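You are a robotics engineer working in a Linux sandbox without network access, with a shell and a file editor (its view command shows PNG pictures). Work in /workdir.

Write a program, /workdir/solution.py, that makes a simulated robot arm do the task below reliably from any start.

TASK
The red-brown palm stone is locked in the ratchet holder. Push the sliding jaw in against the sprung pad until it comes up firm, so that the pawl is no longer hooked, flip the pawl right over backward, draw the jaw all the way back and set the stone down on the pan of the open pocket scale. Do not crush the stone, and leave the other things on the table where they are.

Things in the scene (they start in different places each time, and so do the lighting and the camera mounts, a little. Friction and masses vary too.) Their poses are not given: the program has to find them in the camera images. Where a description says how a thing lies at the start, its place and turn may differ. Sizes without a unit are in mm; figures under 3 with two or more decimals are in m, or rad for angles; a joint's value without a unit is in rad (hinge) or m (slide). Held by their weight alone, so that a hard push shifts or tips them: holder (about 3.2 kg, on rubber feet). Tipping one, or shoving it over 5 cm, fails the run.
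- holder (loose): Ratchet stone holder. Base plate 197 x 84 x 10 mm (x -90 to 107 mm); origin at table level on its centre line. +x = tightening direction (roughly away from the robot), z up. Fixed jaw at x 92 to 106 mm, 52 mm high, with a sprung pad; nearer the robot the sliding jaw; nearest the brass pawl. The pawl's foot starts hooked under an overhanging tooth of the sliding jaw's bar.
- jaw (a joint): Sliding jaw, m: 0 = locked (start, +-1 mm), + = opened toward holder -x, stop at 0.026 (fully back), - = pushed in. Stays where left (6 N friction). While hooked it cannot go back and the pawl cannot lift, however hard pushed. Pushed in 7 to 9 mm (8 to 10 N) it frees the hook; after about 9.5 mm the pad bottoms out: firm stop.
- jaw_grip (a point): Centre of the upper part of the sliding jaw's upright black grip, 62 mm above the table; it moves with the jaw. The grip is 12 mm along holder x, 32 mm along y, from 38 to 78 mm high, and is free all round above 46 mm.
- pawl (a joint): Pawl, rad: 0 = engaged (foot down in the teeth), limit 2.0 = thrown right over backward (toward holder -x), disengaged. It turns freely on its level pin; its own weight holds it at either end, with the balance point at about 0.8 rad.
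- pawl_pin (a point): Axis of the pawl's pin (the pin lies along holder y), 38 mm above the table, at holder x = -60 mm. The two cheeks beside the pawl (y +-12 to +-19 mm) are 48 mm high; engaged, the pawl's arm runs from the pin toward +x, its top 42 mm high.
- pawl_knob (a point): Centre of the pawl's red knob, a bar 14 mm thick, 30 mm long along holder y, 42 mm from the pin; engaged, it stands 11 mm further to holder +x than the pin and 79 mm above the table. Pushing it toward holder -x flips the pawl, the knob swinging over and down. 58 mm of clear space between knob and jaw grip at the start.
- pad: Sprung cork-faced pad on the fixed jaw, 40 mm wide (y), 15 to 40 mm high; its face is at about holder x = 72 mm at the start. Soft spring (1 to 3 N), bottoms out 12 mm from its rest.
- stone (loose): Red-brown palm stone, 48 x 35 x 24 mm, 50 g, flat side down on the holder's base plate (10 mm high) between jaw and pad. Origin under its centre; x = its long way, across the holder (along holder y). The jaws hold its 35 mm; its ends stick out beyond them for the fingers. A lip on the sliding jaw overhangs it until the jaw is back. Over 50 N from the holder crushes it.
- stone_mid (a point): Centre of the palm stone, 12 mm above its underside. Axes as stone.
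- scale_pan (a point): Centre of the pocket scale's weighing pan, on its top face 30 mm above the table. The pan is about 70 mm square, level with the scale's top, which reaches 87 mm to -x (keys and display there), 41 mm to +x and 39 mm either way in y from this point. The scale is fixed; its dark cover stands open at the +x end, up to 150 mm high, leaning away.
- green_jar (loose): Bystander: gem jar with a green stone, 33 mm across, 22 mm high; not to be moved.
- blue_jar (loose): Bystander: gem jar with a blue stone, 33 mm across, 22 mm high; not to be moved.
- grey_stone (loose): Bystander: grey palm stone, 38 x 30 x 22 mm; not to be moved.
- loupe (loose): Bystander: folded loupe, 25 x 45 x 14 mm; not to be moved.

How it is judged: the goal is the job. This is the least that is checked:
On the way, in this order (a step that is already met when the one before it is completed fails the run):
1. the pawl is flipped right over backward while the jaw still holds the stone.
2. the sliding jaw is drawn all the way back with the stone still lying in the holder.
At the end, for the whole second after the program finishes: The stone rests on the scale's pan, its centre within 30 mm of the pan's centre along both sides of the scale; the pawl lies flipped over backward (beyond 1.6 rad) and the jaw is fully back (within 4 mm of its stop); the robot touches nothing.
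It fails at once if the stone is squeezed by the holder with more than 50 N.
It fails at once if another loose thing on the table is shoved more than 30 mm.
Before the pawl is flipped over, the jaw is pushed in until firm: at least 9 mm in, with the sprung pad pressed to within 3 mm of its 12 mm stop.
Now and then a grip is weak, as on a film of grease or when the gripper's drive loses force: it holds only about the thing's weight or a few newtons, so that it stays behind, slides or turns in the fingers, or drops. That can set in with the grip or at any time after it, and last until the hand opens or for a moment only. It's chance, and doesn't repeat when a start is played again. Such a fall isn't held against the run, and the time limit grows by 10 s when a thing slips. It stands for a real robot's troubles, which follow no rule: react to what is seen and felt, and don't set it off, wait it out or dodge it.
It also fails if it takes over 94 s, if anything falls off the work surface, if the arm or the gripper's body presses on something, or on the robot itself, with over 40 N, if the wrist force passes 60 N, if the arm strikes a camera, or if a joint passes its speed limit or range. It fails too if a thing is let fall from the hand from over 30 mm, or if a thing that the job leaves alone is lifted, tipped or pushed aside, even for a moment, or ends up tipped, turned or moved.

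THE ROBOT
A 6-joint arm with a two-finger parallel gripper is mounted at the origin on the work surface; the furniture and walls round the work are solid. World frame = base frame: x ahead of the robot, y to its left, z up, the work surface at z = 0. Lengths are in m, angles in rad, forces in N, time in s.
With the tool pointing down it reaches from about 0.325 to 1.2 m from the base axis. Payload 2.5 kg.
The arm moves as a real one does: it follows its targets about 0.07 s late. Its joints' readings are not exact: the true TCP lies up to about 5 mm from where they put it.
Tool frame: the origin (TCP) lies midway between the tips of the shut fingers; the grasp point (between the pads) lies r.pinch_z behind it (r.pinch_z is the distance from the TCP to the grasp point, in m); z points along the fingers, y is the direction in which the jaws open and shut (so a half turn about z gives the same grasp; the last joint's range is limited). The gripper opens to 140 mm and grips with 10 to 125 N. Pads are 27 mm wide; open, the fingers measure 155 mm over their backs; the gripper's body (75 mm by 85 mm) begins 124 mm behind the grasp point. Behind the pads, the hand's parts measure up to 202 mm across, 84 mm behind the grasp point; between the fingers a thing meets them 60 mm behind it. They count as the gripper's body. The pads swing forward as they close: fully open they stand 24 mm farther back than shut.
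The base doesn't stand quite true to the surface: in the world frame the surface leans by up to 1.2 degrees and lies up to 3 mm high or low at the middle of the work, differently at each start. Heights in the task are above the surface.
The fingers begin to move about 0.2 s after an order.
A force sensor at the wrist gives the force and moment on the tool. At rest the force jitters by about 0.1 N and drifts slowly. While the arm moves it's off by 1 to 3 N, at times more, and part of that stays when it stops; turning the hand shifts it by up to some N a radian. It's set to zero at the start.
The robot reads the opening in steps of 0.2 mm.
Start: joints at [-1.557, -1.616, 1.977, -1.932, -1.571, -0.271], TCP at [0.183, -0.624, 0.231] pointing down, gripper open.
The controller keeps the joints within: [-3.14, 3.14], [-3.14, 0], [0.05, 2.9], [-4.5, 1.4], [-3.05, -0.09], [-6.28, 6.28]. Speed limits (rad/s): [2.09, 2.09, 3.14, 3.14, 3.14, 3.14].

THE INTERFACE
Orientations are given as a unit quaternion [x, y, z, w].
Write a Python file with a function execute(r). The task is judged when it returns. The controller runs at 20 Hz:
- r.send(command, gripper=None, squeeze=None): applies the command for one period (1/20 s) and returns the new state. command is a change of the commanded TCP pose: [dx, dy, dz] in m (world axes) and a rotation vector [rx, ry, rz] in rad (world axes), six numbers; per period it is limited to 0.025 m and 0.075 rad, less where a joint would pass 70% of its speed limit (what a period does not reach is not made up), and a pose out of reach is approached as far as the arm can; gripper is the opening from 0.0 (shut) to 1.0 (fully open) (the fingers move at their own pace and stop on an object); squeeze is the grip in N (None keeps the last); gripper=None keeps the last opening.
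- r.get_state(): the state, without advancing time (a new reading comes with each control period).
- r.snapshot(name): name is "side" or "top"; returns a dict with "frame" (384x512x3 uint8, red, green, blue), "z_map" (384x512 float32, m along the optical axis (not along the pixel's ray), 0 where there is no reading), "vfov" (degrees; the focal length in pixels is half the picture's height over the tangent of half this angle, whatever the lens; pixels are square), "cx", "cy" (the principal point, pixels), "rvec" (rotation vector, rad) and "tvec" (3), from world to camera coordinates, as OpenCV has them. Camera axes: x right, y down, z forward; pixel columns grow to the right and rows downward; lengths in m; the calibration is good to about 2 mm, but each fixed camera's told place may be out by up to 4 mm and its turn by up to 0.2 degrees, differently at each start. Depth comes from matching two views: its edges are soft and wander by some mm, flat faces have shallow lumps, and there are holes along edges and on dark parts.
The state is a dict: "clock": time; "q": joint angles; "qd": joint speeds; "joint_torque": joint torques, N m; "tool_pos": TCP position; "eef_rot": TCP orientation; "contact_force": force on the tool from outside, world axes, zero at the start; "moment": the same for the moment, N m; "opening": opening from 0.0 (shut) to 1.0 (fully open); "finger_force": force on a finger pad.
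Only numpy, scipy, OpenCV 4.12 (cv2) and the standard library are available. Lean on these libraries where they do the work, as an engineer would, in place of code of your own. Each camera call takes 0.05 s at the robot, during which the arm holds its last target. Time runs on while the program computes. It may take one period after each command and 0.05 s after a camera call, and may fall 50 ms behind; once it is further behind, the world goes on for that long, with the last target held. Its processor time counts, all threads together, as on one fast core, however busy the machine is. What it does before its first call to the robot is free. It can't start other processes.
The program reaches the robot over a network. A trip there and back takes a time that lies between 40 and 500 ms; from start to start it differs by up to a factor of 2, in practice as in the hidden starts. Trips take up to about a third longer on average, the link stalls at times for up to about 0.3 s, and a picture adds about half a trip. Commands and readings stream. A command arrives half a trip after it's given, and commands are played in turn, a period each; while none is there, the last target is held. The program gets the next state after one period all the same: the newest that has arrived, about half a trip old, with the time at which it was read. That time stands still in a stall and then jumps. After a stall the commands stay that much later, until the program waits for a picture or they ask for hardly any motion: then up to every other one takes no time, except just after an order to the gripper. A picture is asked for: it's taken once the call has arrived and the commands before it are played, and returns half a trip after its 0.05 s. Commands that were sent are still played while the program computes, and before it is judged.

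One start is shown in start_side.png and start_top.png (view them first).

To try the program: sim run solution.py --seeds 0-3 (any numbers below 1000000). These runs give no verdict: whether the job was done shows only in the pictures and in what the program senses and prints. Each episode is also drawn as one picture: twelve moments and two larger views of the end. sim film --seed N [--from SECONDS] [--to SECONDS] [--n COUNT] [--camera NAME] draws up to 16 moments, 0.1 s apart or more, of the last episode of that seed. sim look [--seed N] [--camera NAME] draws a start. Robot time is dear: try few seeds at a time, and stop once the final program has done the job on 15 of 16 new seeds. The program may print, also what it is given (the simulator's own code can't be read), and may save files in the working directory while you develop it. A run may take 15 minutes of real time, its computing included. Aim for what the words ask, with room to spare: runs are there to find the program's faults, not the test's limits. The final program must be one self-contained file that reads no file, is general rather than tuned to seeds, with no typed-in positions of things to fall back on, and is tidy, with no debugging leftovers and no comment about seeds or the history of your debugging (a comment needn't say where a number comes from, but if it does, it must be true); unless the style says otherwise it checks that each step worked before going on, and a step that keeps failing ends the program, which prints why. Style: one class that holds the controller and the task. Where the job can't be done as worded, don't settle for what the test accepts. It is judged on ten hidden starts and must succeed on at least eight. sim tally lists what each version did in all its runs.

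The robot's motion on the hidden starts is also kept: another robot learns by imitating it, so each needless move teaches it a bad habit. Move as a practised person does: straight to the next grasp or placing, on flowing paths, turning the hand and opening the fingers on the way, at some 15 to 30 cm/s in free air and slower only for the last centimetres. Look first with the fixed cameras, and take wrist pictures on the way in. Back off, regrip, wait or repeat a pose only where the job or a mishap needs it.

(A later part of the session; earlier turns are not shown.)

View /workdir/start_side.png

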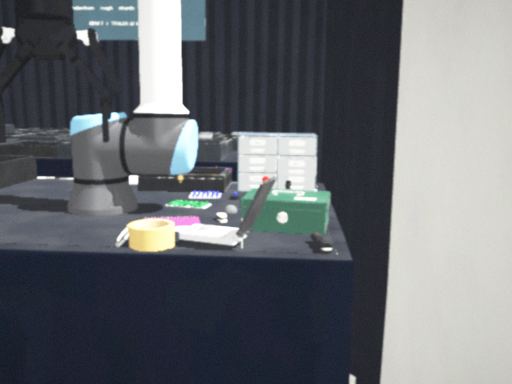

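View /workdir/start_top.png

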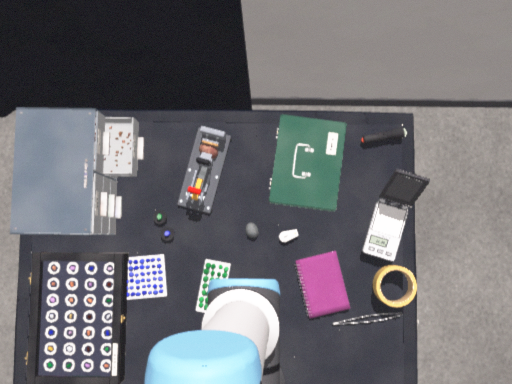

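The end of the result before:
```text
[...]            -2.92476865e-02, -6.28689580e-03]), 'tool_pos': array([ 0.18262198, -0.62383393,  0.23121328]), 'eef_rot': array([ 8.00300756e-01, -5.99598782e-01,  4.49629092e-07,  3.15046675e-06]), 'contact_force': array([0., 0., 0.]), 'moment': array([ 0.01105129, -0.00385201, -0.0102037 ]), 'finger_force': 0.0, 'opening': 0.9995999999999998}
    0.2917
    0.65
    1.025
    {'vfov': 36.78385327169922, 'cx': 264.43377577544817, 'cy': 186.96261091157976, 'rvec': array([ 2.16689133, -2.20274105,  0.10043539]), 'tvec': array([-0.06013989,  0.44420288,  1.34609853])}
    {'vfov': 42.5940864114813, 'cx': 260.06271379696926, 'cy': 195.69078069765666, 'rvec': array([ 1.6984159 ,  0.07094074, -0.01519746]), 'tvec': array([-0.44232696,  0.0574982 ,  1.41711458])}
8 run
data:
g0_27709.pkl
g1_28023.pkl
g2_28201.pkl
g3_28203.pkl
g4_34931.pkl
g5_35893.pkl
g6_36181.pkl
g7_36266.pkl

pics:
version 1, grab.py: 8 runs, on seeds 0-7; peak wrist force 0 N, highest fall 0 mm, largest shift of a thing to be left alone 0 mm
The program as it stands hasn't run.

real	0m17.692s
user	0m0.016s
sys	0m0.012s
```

```bash
cd /workdir; cat > v.py <<'E'
import pickle,glob,cv2,numpy as np
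fs=sorted(glob.glob('data/g*.pkl'),key=lambda f:int(f.split('/g')[1].split('_')[0]))
D=[pickle.load(open(f,'rb')) for f in fs]
def cloud(s):
    f=192/np.tan(np.radians(s['vfov'])/2)
    v,u=np.mgrid[:384,:512]
    z=s['z_map']
    P=np.stack([(u-s['cx'])/f*z,(v-s['cy'])/f*z,z],-1)
    R=cv2.Rodrigues(s['rvec'])[0]
    W=(P-s['tvec'])@R
    W[z==0]=np.nan
    return W
if __name__=='__main__':
    for n in('top0','side'):
        ims=[d[n]['frame'][...,::-1] for d in D]
        cv2.imwrite('all_%s.png'%n,np.vstack([np.hstack(ims[i:i+4]) for i in (0,4)]))
    for d in D:
        for n in('top0','side'):
            s=d[n];R=cv2.Rodrigues(s['rvec'])[0];print(-R.T@s['tvec'],R[2])
    W=cloud(D[0]['top0'])
    h=np.nan_to_num(W[...,2],nan=-1)
    im=cv2.applyColorMap(np.clip((h+.02)/.12*255,0,255).astype('u1'),cv2.COLORMAP_TURBO); im[h==-1]=0
    cv2.imwrite('h.png',np.vstack([cv2.resize(x[90:330],None,fx=3,fy=3,interpolation=cv2.INTER_NEAREST) for x in (im,D[0]['top0']['frame'][...,::-1])]))
E
python3 v.py
```

View /workdir/all_top0.png

View /workdir/all_side.png

View /workdir/h.png

```text
[ 0.3230632  -0.06585026  1.40712765] [ 0.0912018   0.01612729 -0.99570183]
[ 0.53338069 -1.35206946  0.27898915] [-0.0562401   0.98835303 -0.14140486]
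[ 0.3156792  -0.05493517  1.3988102 ] [ 0.0944896   0.00935507 -0.99548189]
[ 0.50627476 -1.35308434  0.28499074] [-0.03688185  0.98490664 -0.16911132]
[ 0.34172936 -0.04374586  1.38739028] [ 0.0913305   0.00953072 -0.99577503]
[ 0.51243342 -1.35005163  0.26786727] [-0.0514353   0.98869971 -0.14080942]
[ 0.36639249 -0.03823362  1.38313642] [ 0.05041716 -0.00902457 -0.99868747]
[ 0.53488728 -1.34145654  0.30262248] [-0.06813373  0.9805438  -0.18409684]
[ 0.36150224 -0.03637833  1.38325287] [ 0.08196908 -0.01242168 -0.99655746]
[ 0.52260224 -1.33874324  0.30990865] [-0.04771352  0.98485448 -0.16668857]
[ 0.33240578 -0.0521476   1.37829651] [ 0.08116619 -0.01119277 -0.99663773]
[ 0.51215344 -1.37139997  0.2532467 ] [-0.05146528  0.99034472 -0.12871932]
[ 0.31959577 -0.06490323  1.40763802] [ 0.09880254  0.01322378 -0.99501919]
[ 0.54202217 -1.35652027  0.26404403] [-0.07402771  0.98713204 -0.14173999]
[ 0.34783713 -0.0648317   1.41201545] [ 0.07082237  0.00901584 -0.9974482 ]
[ 0.52031766 -1.35497492  0.29927361] [-0.0510108   0.98429823 -0.16898195]
```

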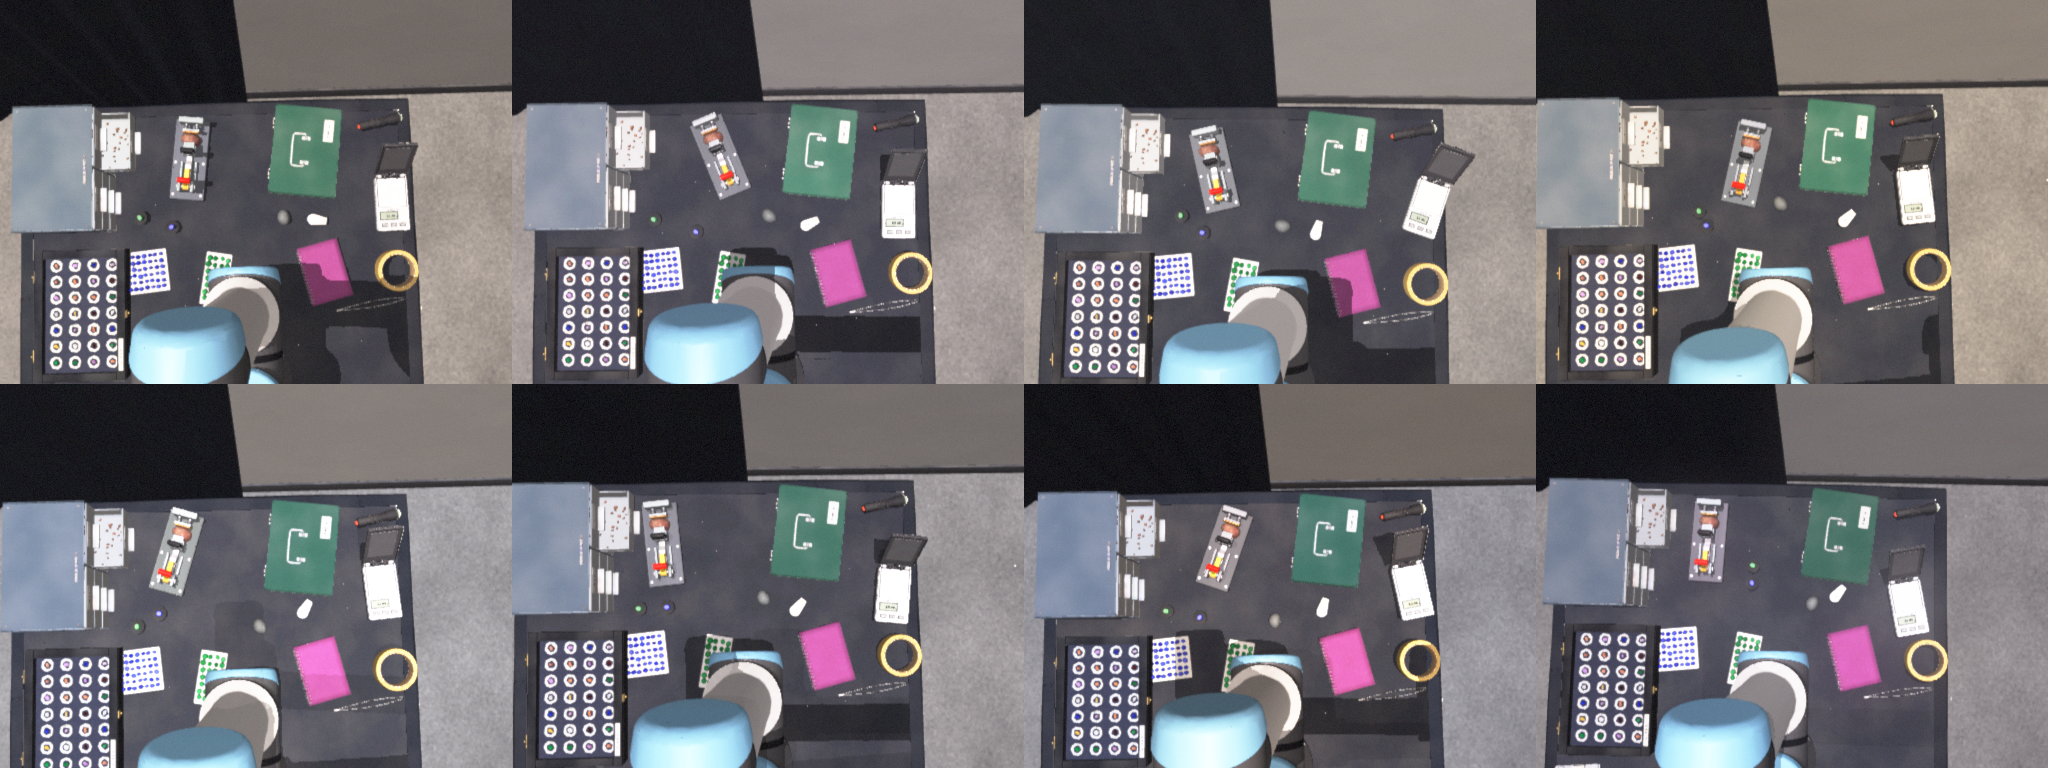

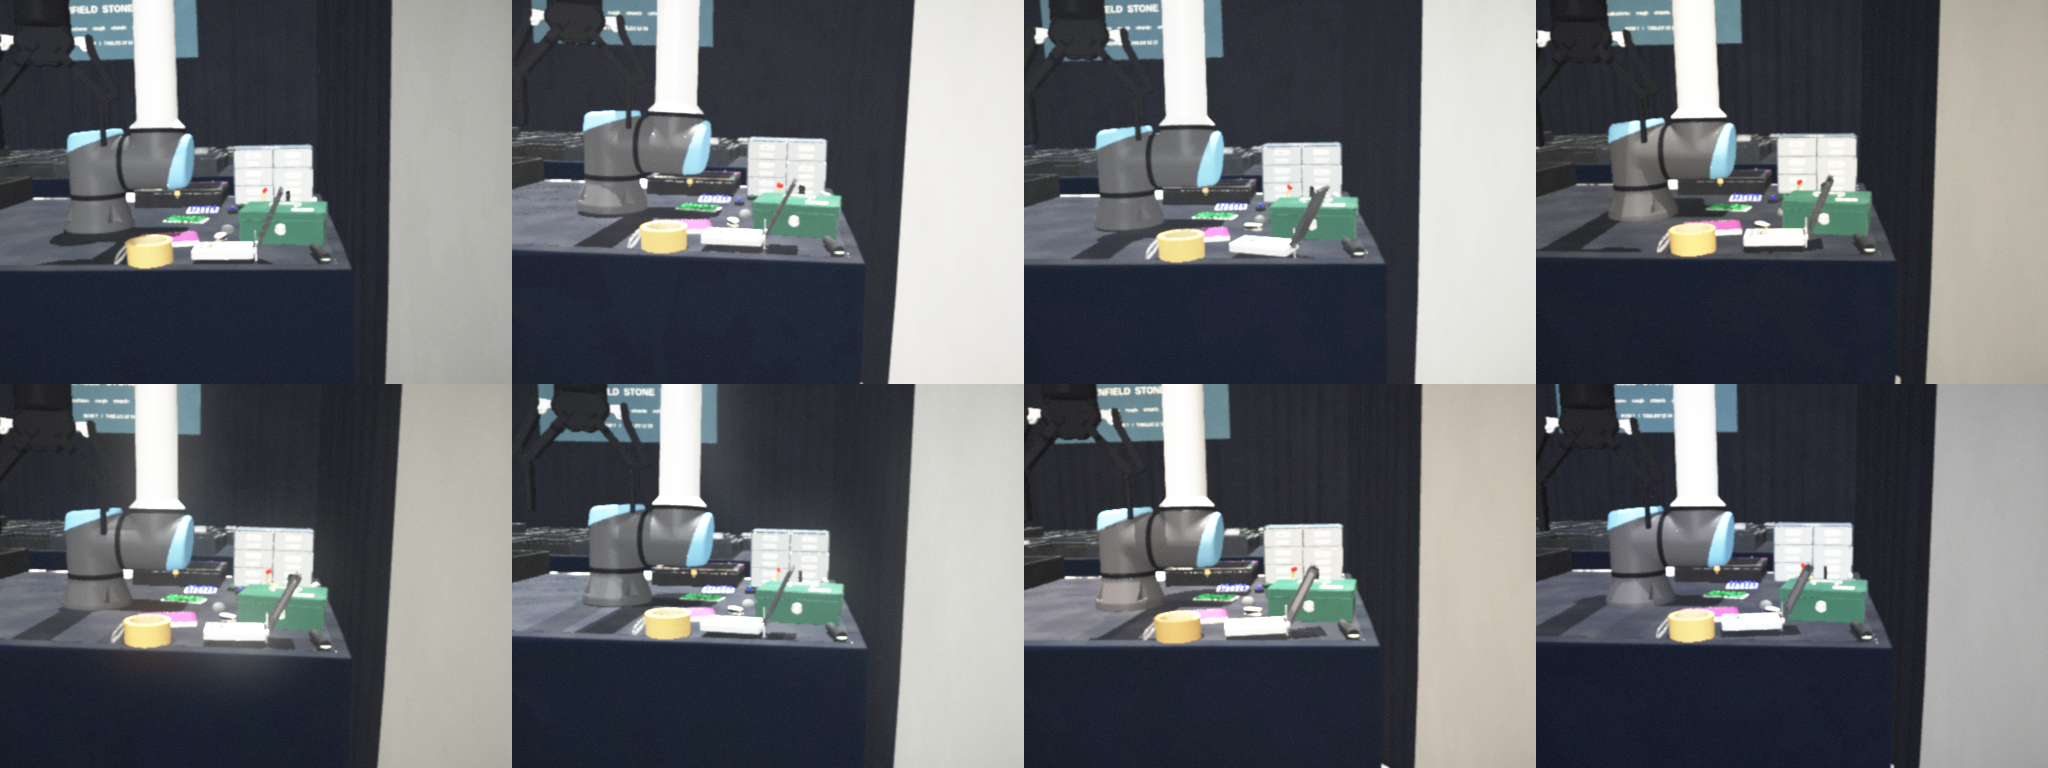

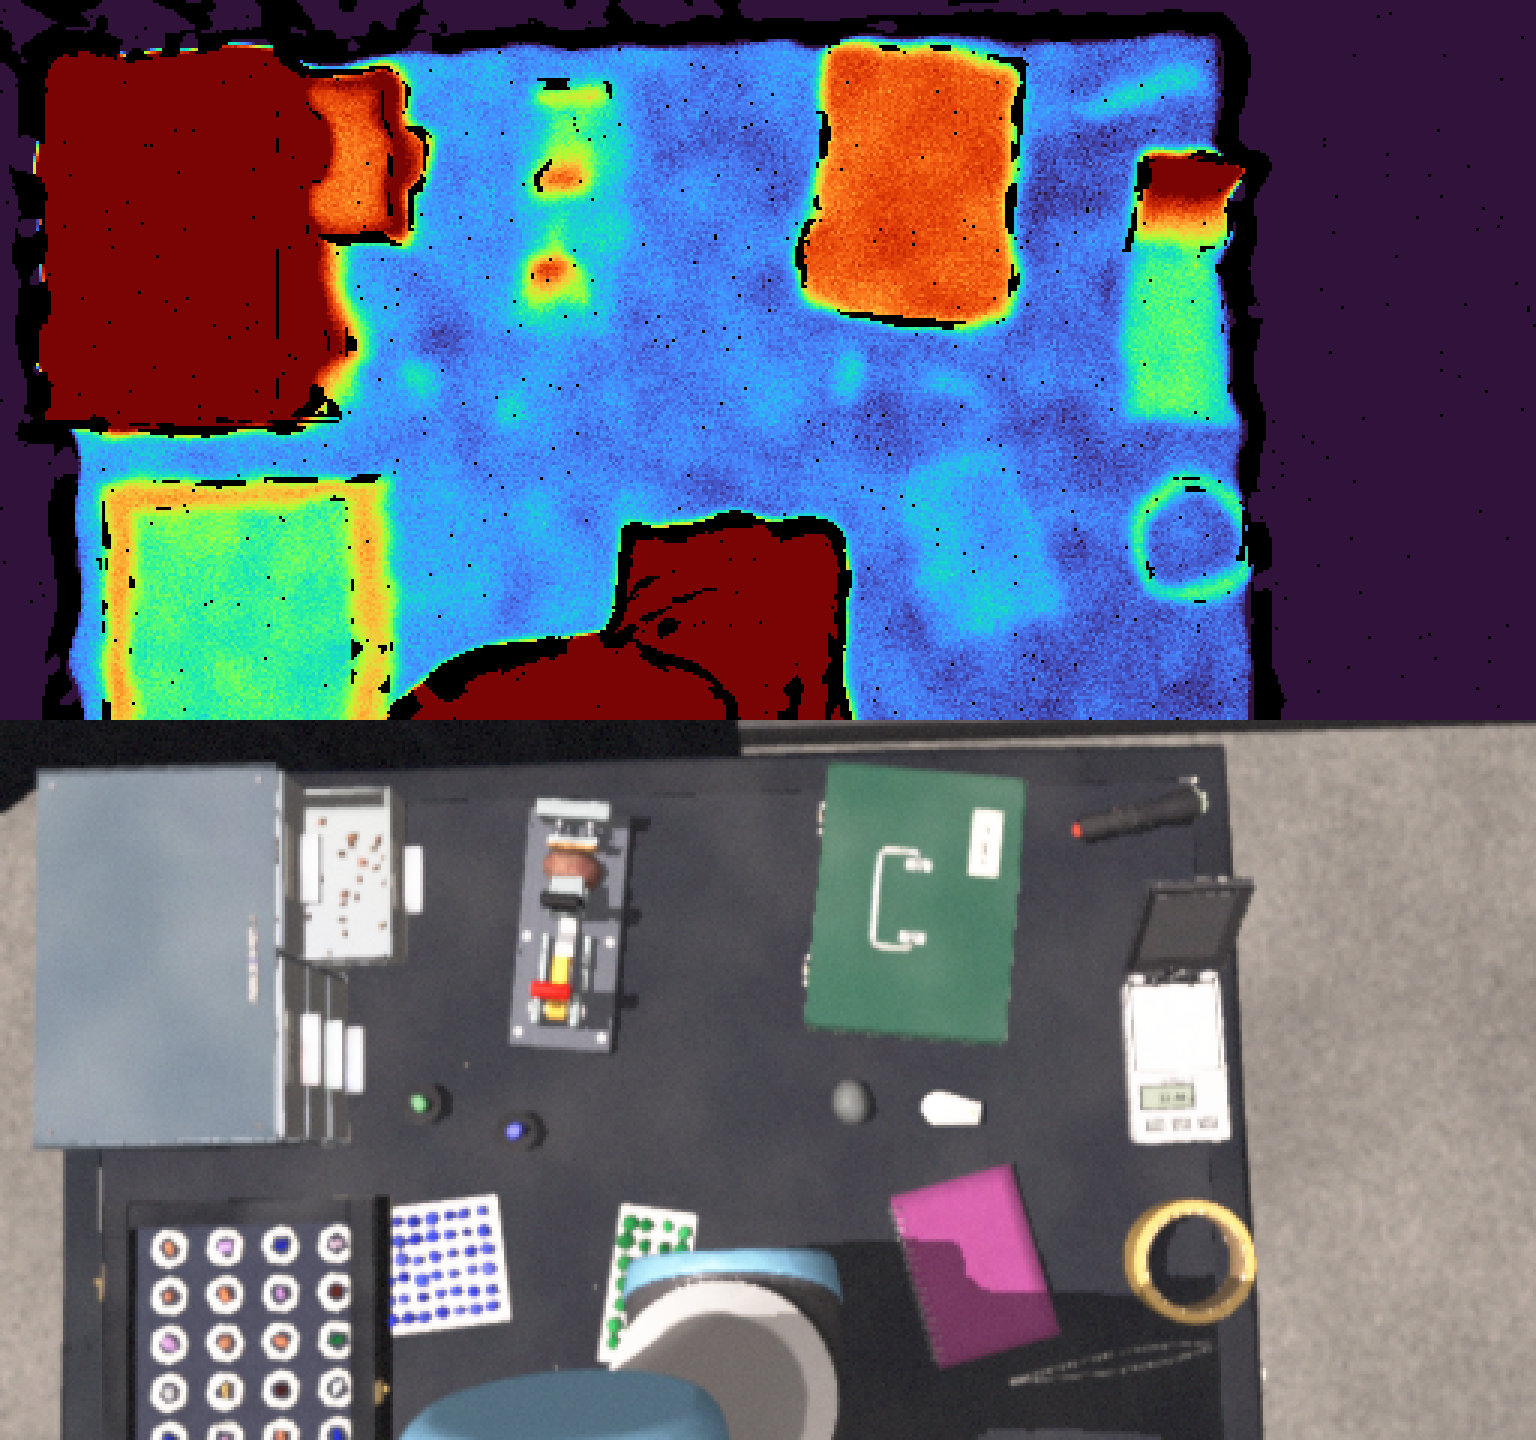

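```bash
cd /workdir; cat > v2.py <<'E'
from v import *
def proj(s,P):
    f=192/np.tan(np.radians(s['vfov'])/2);R=cv2.Rodrigues(s['rvec'])[0]
    C=np.asarray(P)@R.T+s['tvec'];return np.stack([C[...,0]/C[...,2]*f+s['cx'],C[...,1]/C[...,2]*f+s['cy']],-1)
if __name__=='__main__':
  A=[];B=[]
  for d in D:
    s=d['top0'];fr=s['frame'].astype(int)
    red=(fr[...,0]-np.maximum(fr[...,1],fr[...,2])>120)
    red[:,300:]=0; red[230:]=0
    v,u=np.nonzero(red);v=int(np.median(v));u=int(np.median(u))
    A.append(cv2.resize(s['frame'][v-80:v+25,u-42:u+42,::-1],None,fx=6,fy=6,interpolation=cv2.INTER_CUBIC))
    B.append(cv2.resize(s['frame'][130:255,350:450,::-1],None,fx=5,fy=5,interpolation=cv2.INTER_CUBIC))
    W=cloud(s);print(np.nanmedian(W[red],0))
  cv2.imwrite('a.png',np.vstack([np.hstack(A[:4]),np.hstack(A[4:])]))
  cv2.imwrite('b.png',np.vstack([np.hstack(B[:4]),np.hstack(B[4:])]))
E
python3 v2.py; sim look --seed 0 --camera foo; sim look --seed 0; ls pics
```

View /workdir/a.png

View /workdir/b.png

```text
[0.46830066 0.14413283 0.07155039]
[0.47057683 0.07487781 0.06808334]
[0.45287915 0.13322881 0.07617188]
[0.44039306 0.09148472 0.06209946]
[0.47332726 0.17503486 0.05847119]
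[0.45472126 0.19592898 0.06809825]
[0.46303983 0.12887682 0.07203148]
[0.46013564 0.18183515 0.07034652]
picture: /workdir/pics/look_2.png
look_2.png
refused: cameras: side, top
```

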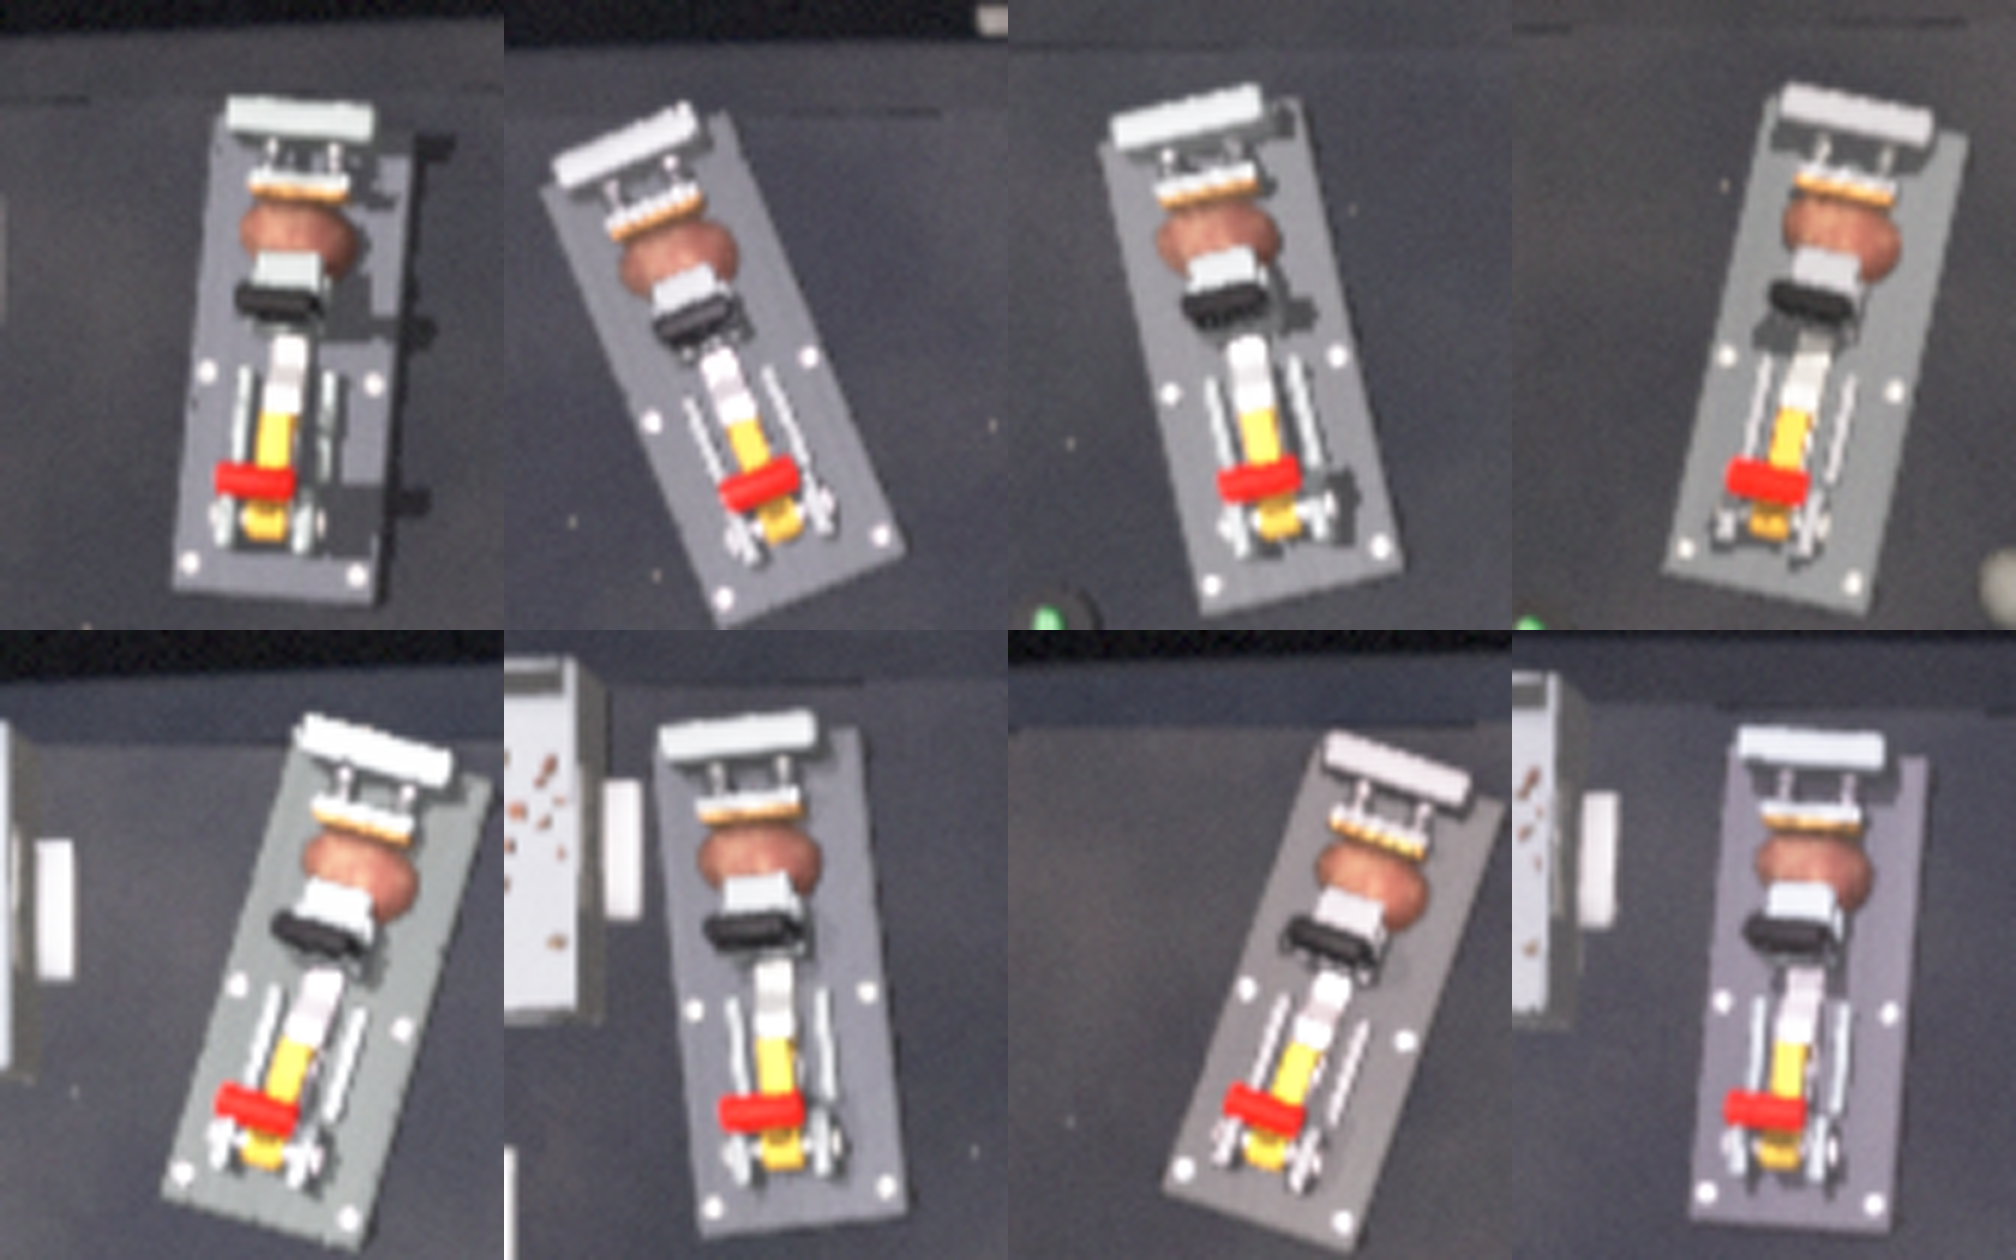

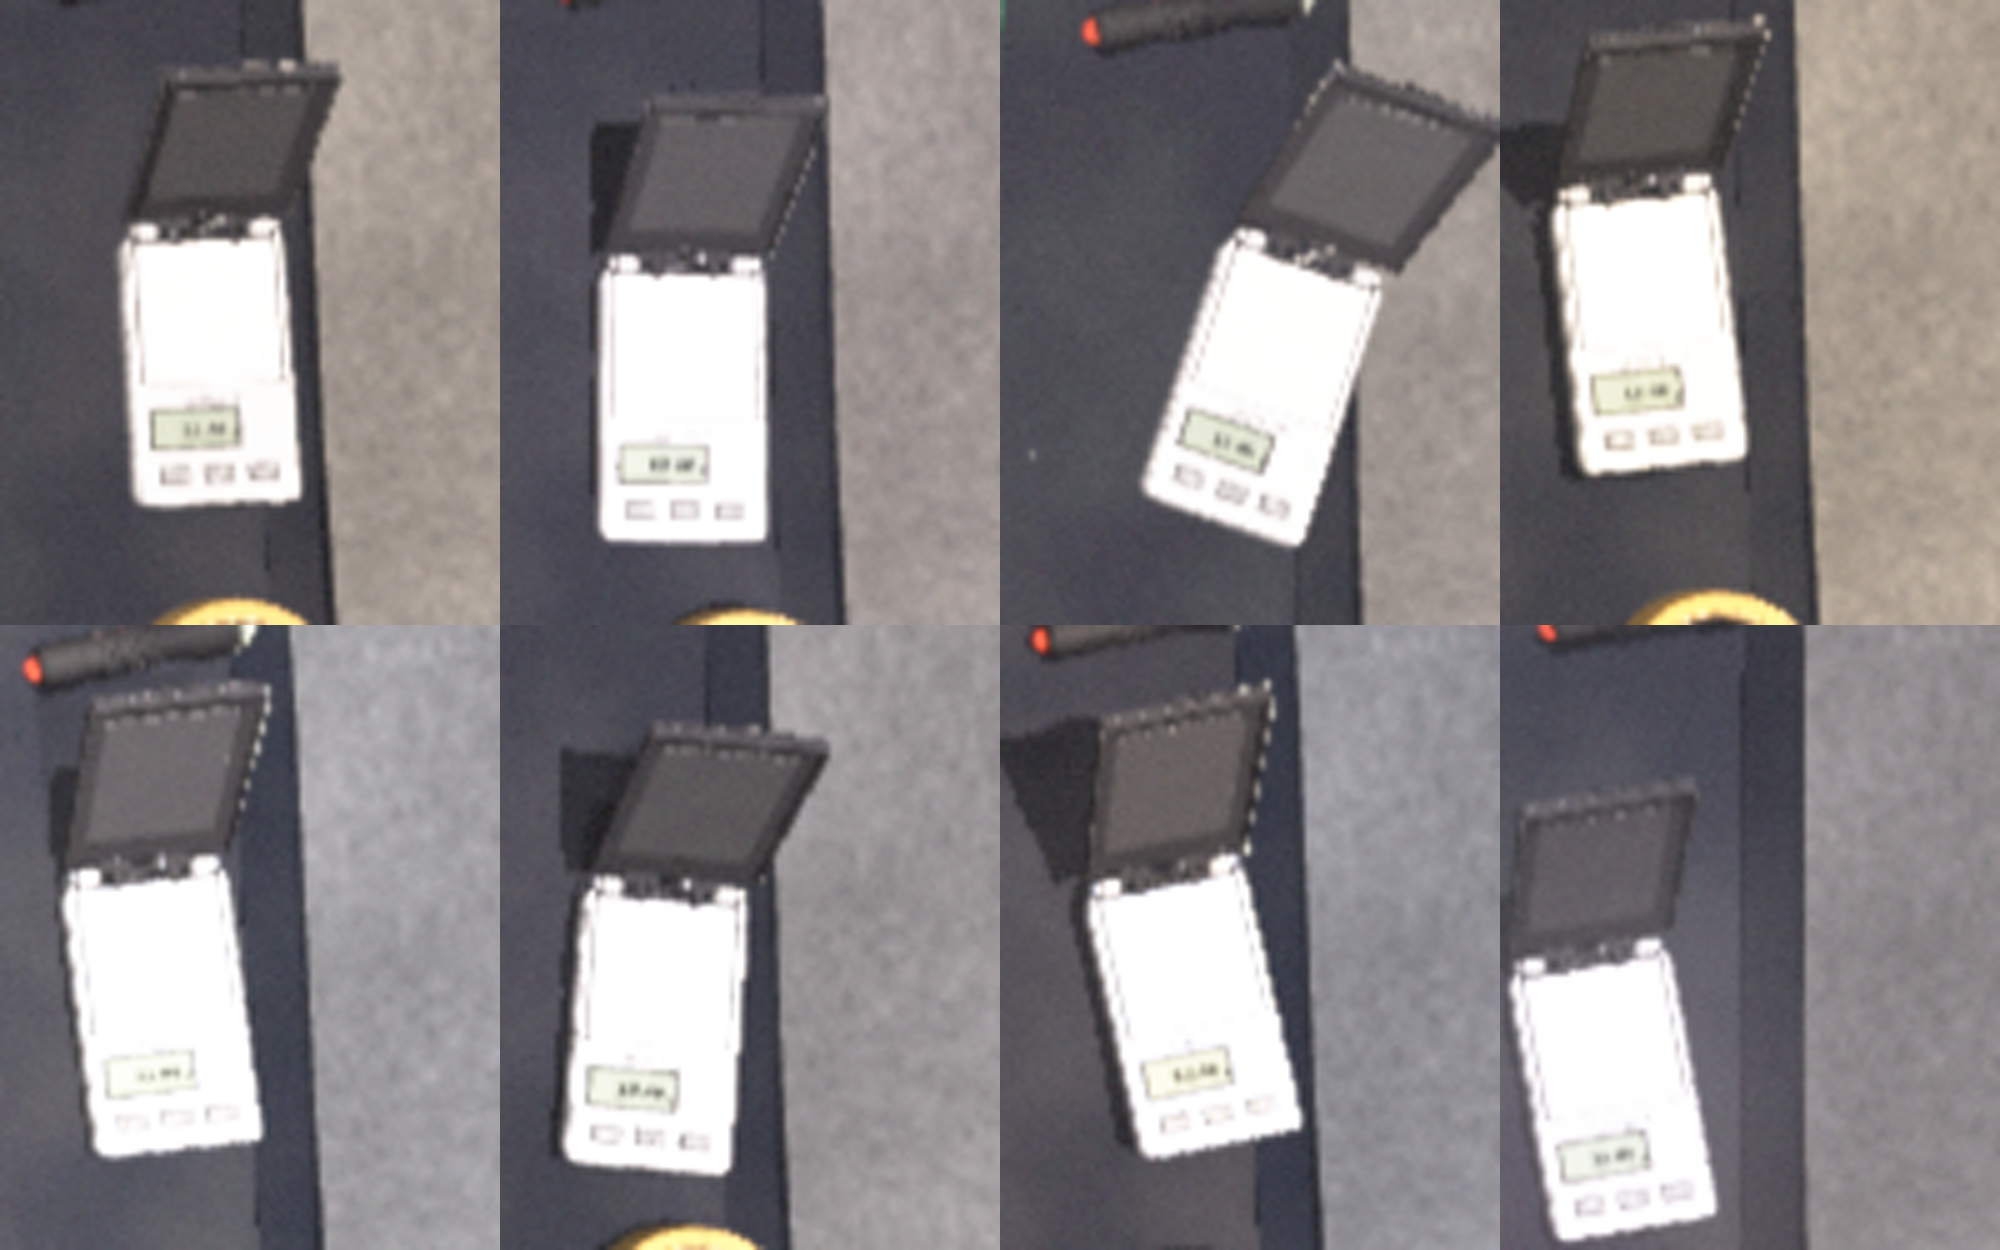

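```bash
cd /workdir; cat > v3.py <<'E'
from v2 import *
from scipy.optimize import least_squares
def plane(s):
    W=cloud(s); P=W[::4,::4].reshape(-1,3); g=s['frame'][::4,::4].reshape(-1,3).max(1)
    P=P[(np.abs(P[:,2])<.02)&(g<110)]
    A=np.c_[P[:,:2],np.ones(len(P))]
    return least_squares(lambda c:A@c-P[:,2],np.zeros(3),loss='cauchy',f_scale=.003).x
def back(s,uv,c,h):
    f=192/np.tan(np.radians(s['vfov'])/2);R=cv2.Rodrigues(s['rvec'])[0];o=-R.T@s['tvec']
    d=np.array([(uv[0]-s['cx'])/f,(uv[1]-s['cy'])/f,1])@R
    n=np.array([-c[0],-c[1],1]);t=(c[2]+h-n@o)/(n@d);return o+t*d
if __name__=='__main__':
  rows=[]
  for d in D:
    s=d['top0'];c=plane(s);c2=plane(d['top1'])
    print(np.degrees(c[:2]).round(2),(c@[.5,.13,1]*1000).round(1),(c2@[.5,.13,1]*1000).round(1),(c@[.45,-.39,1]*1000).round(1),(c@[.48,-.1,1]*1000).round(1))
    fr=s['frame'].astype(int)
    red=(fr[...,0]-np.maximum(fr[...,1],fr[...,2])>120);red[:,300:]=0; red[230:]=0
    v,u=np.nonzero(red);k=back(s,(u.mean(),v.mean()),c,.079)
    hsv=cv2.cvtColor(s['frame'],cv2.COLOR_RGB2HSV)
    st=((hsv[...,0]<12)|(hsv[...,0]>175))&(hsv[...,1]>70)&(hsv[...,1]<170)&(hsv[...,2]>90);st[:,300:]=0;st[int(v.mean())-25:]=0;st[:,:int(u.mean())-30]=0
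    st=cv2.morphologyEx(st.astype('u1'),cv2.MORPH_OPEN,np.ones((3,3)))>0
    print('  knob',fr[red].mean(0).round(),red.sum(),'stone hsv',np.percentile(hsv[st],[5,50,95],axis=0).T.tolist(),st.sum())
    v,u=np.nonzero(st);p=back(s,(u.mean(),v.mean()),c,.027)
    ex=(p-k)[:2];print('  ',k,np.linalg.norm(ex));ex/=np.linalg.norm(ex);ey=np.array([-ex[1],ex[0]]);o=k[:2]+.049*ex
    ims=[]
    for h in(.01,.052):
        X,Y=np.meshgrid(np.arange(.12,-.12,-.0004),np.arange(.05,-.05,-.0004),indexing='ij')
        P=o+X[...,None]*ex+Y[...,None]*ey;P=np.dstack([P,P@c[:2]+c[2]+h]);m=proj(s,P).astype('f4')
        im=cv2.remap(s['frame'],m[...,0],m[...,1],cv2.INTER_CUBIC)[...,::-1].copy()
        im[::50,::3]=(0,255,0);im[::3,25::50]=(0,255,0);ims.append(im)
    rows.append(np.vstack(ims))
  cv2.imwrite('a.png',np.hstack(rows))
  s=D[5]['top0'];W=cloud(s);c=plane(s);H=W[...,2]-W[...,:2]@c[:2]-c[2]
  for y in np.arange(.42,-.5,-.02):
    print('%5.2f'%y,' '.join('%3d'%(np.nan_to_num(np.max(H[(abs(W[...,0]-x)<.01)&(abs(W[...,1]-y)<.01)],initial=0))*1000) for x in np.arange(.3,.74,.02)))
E
python3 v3.py
```

View /workdir/a.png

```text
[0.2  0.93] 2.0 1.8 -6.6 -1.8
  knob [244.  62.  51.] 66 stone hsv [[4.0, 7.0, 10.0], [89.95, 106.0, 116.04999999999998], [103.85, 179.5, 231.0]] 140
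   [0.46712087 0.14350007 0.08113877] 0.10806279897196362
[0.95 0.32] 2.6 2.6 -1.1 1.0
  knob [247.  70.  61.] 73 stone hsv [[3.0, 6.0, 10.0], [76.6, 99.0, 111.0], [122.2, 174.0, 225.0]] 153
   [0.46936128 0.07263778 0.08079253] 0.10807248721778712
[-0.05  0.59] 6.4 6.1 1.0 4.0
  knob [248.  68.  57.] 72 stone hsv [[4.0, 7.0, 10.0], [81.05, 102.0, 110.0], [124.0, 179.5, 224.0]] 148
   [0.45233558 0.13370212 0.08545422] 0.10717210453827662
[-0.96  0.06] 1.9 2.4 2.2 2.0
  knob [250.  66.  48.] 77 stone hsv [[5.0, 8.0, 10.0], [82.9, 114.0, 122.54999999999998], [132.45, 188.5, 224.0]] 170
   [0.43934044 0.09067919 0.08187548] 0.10495761294740473
[-0.8  -0.14] -1.2 -1.1 0.8 -0.3
  knob [252.  76.  62.] 77 stone hsv [[5.0, 7.0, 10.949999999999989], [81.05, 104.0, 115.94999999999999], [138.0, 208.0, 246.95]] 162
   [0.47211205 0.17386281 0.07811545] 0.10527482237010577
[0.89 1.01] 11.8 11.9 1.8 7.4
  knob [249.  69.  57.] 78 stone hsv [[4.0, 6.0, 9.0], [89.0, 103.0, 112.54999999999998], [124.45, 189.0, 229.0]] 150
   [0.45267758 0.19457683 0.09115871] 0.10726279031271073
[0.03 0.89] 12.2 11.8 4.1 8.6
  knob [251.  69.  53.] 71 stone hsv [[5.0, 7.0, 10.0], [86.85, 113.0, 124.0], [127.0, 196.0, 239.0]] 158
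   [0.46108494 0.12760551 0.09111324] 0.10564332498476699
[-0.59  0.05] 5.1 5.2 5.2 5.2
  knob [248.  73.  67.] 68 stone hsv [[2.0500000000000007, 5.0, 8.0], [80.05, 95.0, 105.0], [120.05, 185.5, 226.0]] 142
   [0.45866153 0.1777437  0.08459677] 0.1056515799852241
 0.42  63  42  41 199 202 203 198 199 196 196 199 201 200 200 199 197 187   0   0   0   0   0
 0.40  59  41  74 201 201 200 197 198 197 196 196 196 198 199 200 200 188   0  28   0   0   0
 0.38  59  33  93 198 200 197 199 198 196 195 199 200 198 198 200 199 189  75  25   0   0   0
 0.36  64  45  46 198 197 203 199 199 198 194 198 202 198 197 201 201 186 112   7   0   0   0
 0.34  67  48  33 195 198 200 197 198 199 197 199 198 199 199 201 198 186  44   2   0   0   0
 0.32  64  52  16 196 196 198 197 199 200 200 200 200 198 198 198 196 162  47   0   0   0   0
 0.30  65  45   7   2   4 149 155 144 177 178 172  76 152 157 154  84  91  32   0   0   0   0
 0.28  56  11   7   7   5   8   7   7   6  84  91  82  78  79  82  87  92  47   0   0   0   0
 0.26  11   3   9  17  16   9   9   5   3  93 110 107 109 107 105 107  94  39   0   0   0   0
 0.24   9   7   9  16  18   8  15  11  11  16  16 105 108 108 104  46  19   4   0   0   0   0
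 0.22   7   6   8   6   3  10  31  49  54  23  26  62  55  41  41  49  36   6   0   0   0   0
 0.20   5   5  11  15  11   7  28  80  80  39  39  70  60  40  35  47  35   6   0   0   0   0
 0.18   4   8  11  18  14   9  28  68  77  24  17  48  47  25  14  46  35   7   4   0   0   0
 0.16   3   5   6   5   5   9  17  15  13  17  14  11  14  13   9   5   5  13   9   0   0   0
 0.14   7   6   8   7   5   9  10  10   7   5   3   4  13  10   6   6  10  15  10   0   0   0
 0.12  12   7  10   7   6   7  10   7   6   5   1   3   4   4   5   8   8  14   6   0   0   0
 0.10   9   8   4   6   3   6   5   4   8   9   5   4   3   1  11  10   7  12   8   0   0   0
 0.08   2   4   1   6   3   1   5   6  12  10   6   2   7   3   8  11  12  12   8   0   0   0
 0.06   0   3   4   4   4   4   6   5   9   8   2   2   3   6   8  11  12   9   8   0   0   0
 0.04   5   3   4   3   5   3   4   4  11   5   4   2   5   4   5   9  10   7   4   0   0   0
 0.02  11   4   6   8   6   1   2   2   3   5   5   7   6   6  10   8   5   4   0   0   0   0
-0.00  11   9   4   7   7   9   1   4   4   7   9   7   8   3  12  12   7   7   0   0   0   0
-0.02   7  11   6   9  18  14   4   7   7   9   8   6   7   6   7   9   5   2   0   0   0   0
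-0.04   7   9  10  12  18  10  13  16  19  18   9   6   4   4   4   4   3   5   0   0   0   0
-0.06  10  12   9   7   3   4  41  82  86  84  73  65  64  63  44  47  18   6   2   0   0   0
-0.08  10   5   6   7   7   5  70  86  86  86  85  85  88  83  83  80  75  66  17   0   0   0
-0.10   8   7   8  16  11   6  72  90  83  82  85  82  85  85  85  84  81  72  23   0   0   0
-0.12  11   8   9  17  14   8  80  87  86  85  82  79  84  87  88  89  85  72  21   0   0   0
-0.14  12   6   1   6   8   8  86  88  92  89  86  83  81  87  91  89  82  76  19   0   0   0
-0.16  15  10   4   4   6   6  81  89  91  88  87  84  83  87  90  89  86  42  20   0   0   0
-0.18  18  15   7   3   7   7  81  85  86  86  86  85  87  85  89  85  83  47  12   0   0   0
-0.20  19  12   7  10  10   6  79  82  86  85  87  88  86  85  82  80  72  34   8   0   0   0
-0.22  16  12   7  12  12  11  31  47  64  76  84  82  83  80  83  79  69  25   1   0   0   0
-0.24  10   6   9  11  13  12   7   7   8  14  34  36  29  30  36  38  27  13   0   0   0   0
-0.26   7  13  10  11  13  13   8   8   9   8   6   7   6   3   9   9   7   5   5   0   0   0
-0.28   4   8   7   6  11   9   7   3   7  11   6   6   6   5  18  23  11  14   6   0   0   0
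-0.30   5  30  39  39  36  30  31  35   8   6   4   2   4   1  17  24  14  11   0   0   0   0
-0.32   6  28  37  42  42  36  33  34  63 108 133  17   6   4  14  29  20   9   0   0   0   0
-0.34  30  32  34  39  37  34  39  32  71 119 137  34  23   5   8  26  26   9   2   0   0   0
-0.36  33  36  36  35  38  37  41  39  84 118 139 109  23   3  10  27  29   8   0   0   0   0
-0.38  16  26  24  28  29  30  31  30  94 114 130 108  32   4   8  14  20  10   0   0   0   0
-0.40   6  10   1   0   1   0   0   0  18  90  92   4  11   0   0   0   0   0   0   0   0   0
-0.42   0   0   0   0   0   0   0   0   0   0   0   0   0   0   0   0   0   0   0   0   0   0
-0.44   0   0   0   0   0   0   0   0   0   0   0   0   0   0   0   0   0   0   0   0   0   0
-0.46   0   0   0   0   0   0   0   0   0   0   0   0   0   0   0   0   0   0   0   0   0   0
-0.48   0   0   0   0   0   0   0   0   0   0   0   0   0   0   0   0   0   0   0   0   0   0
```

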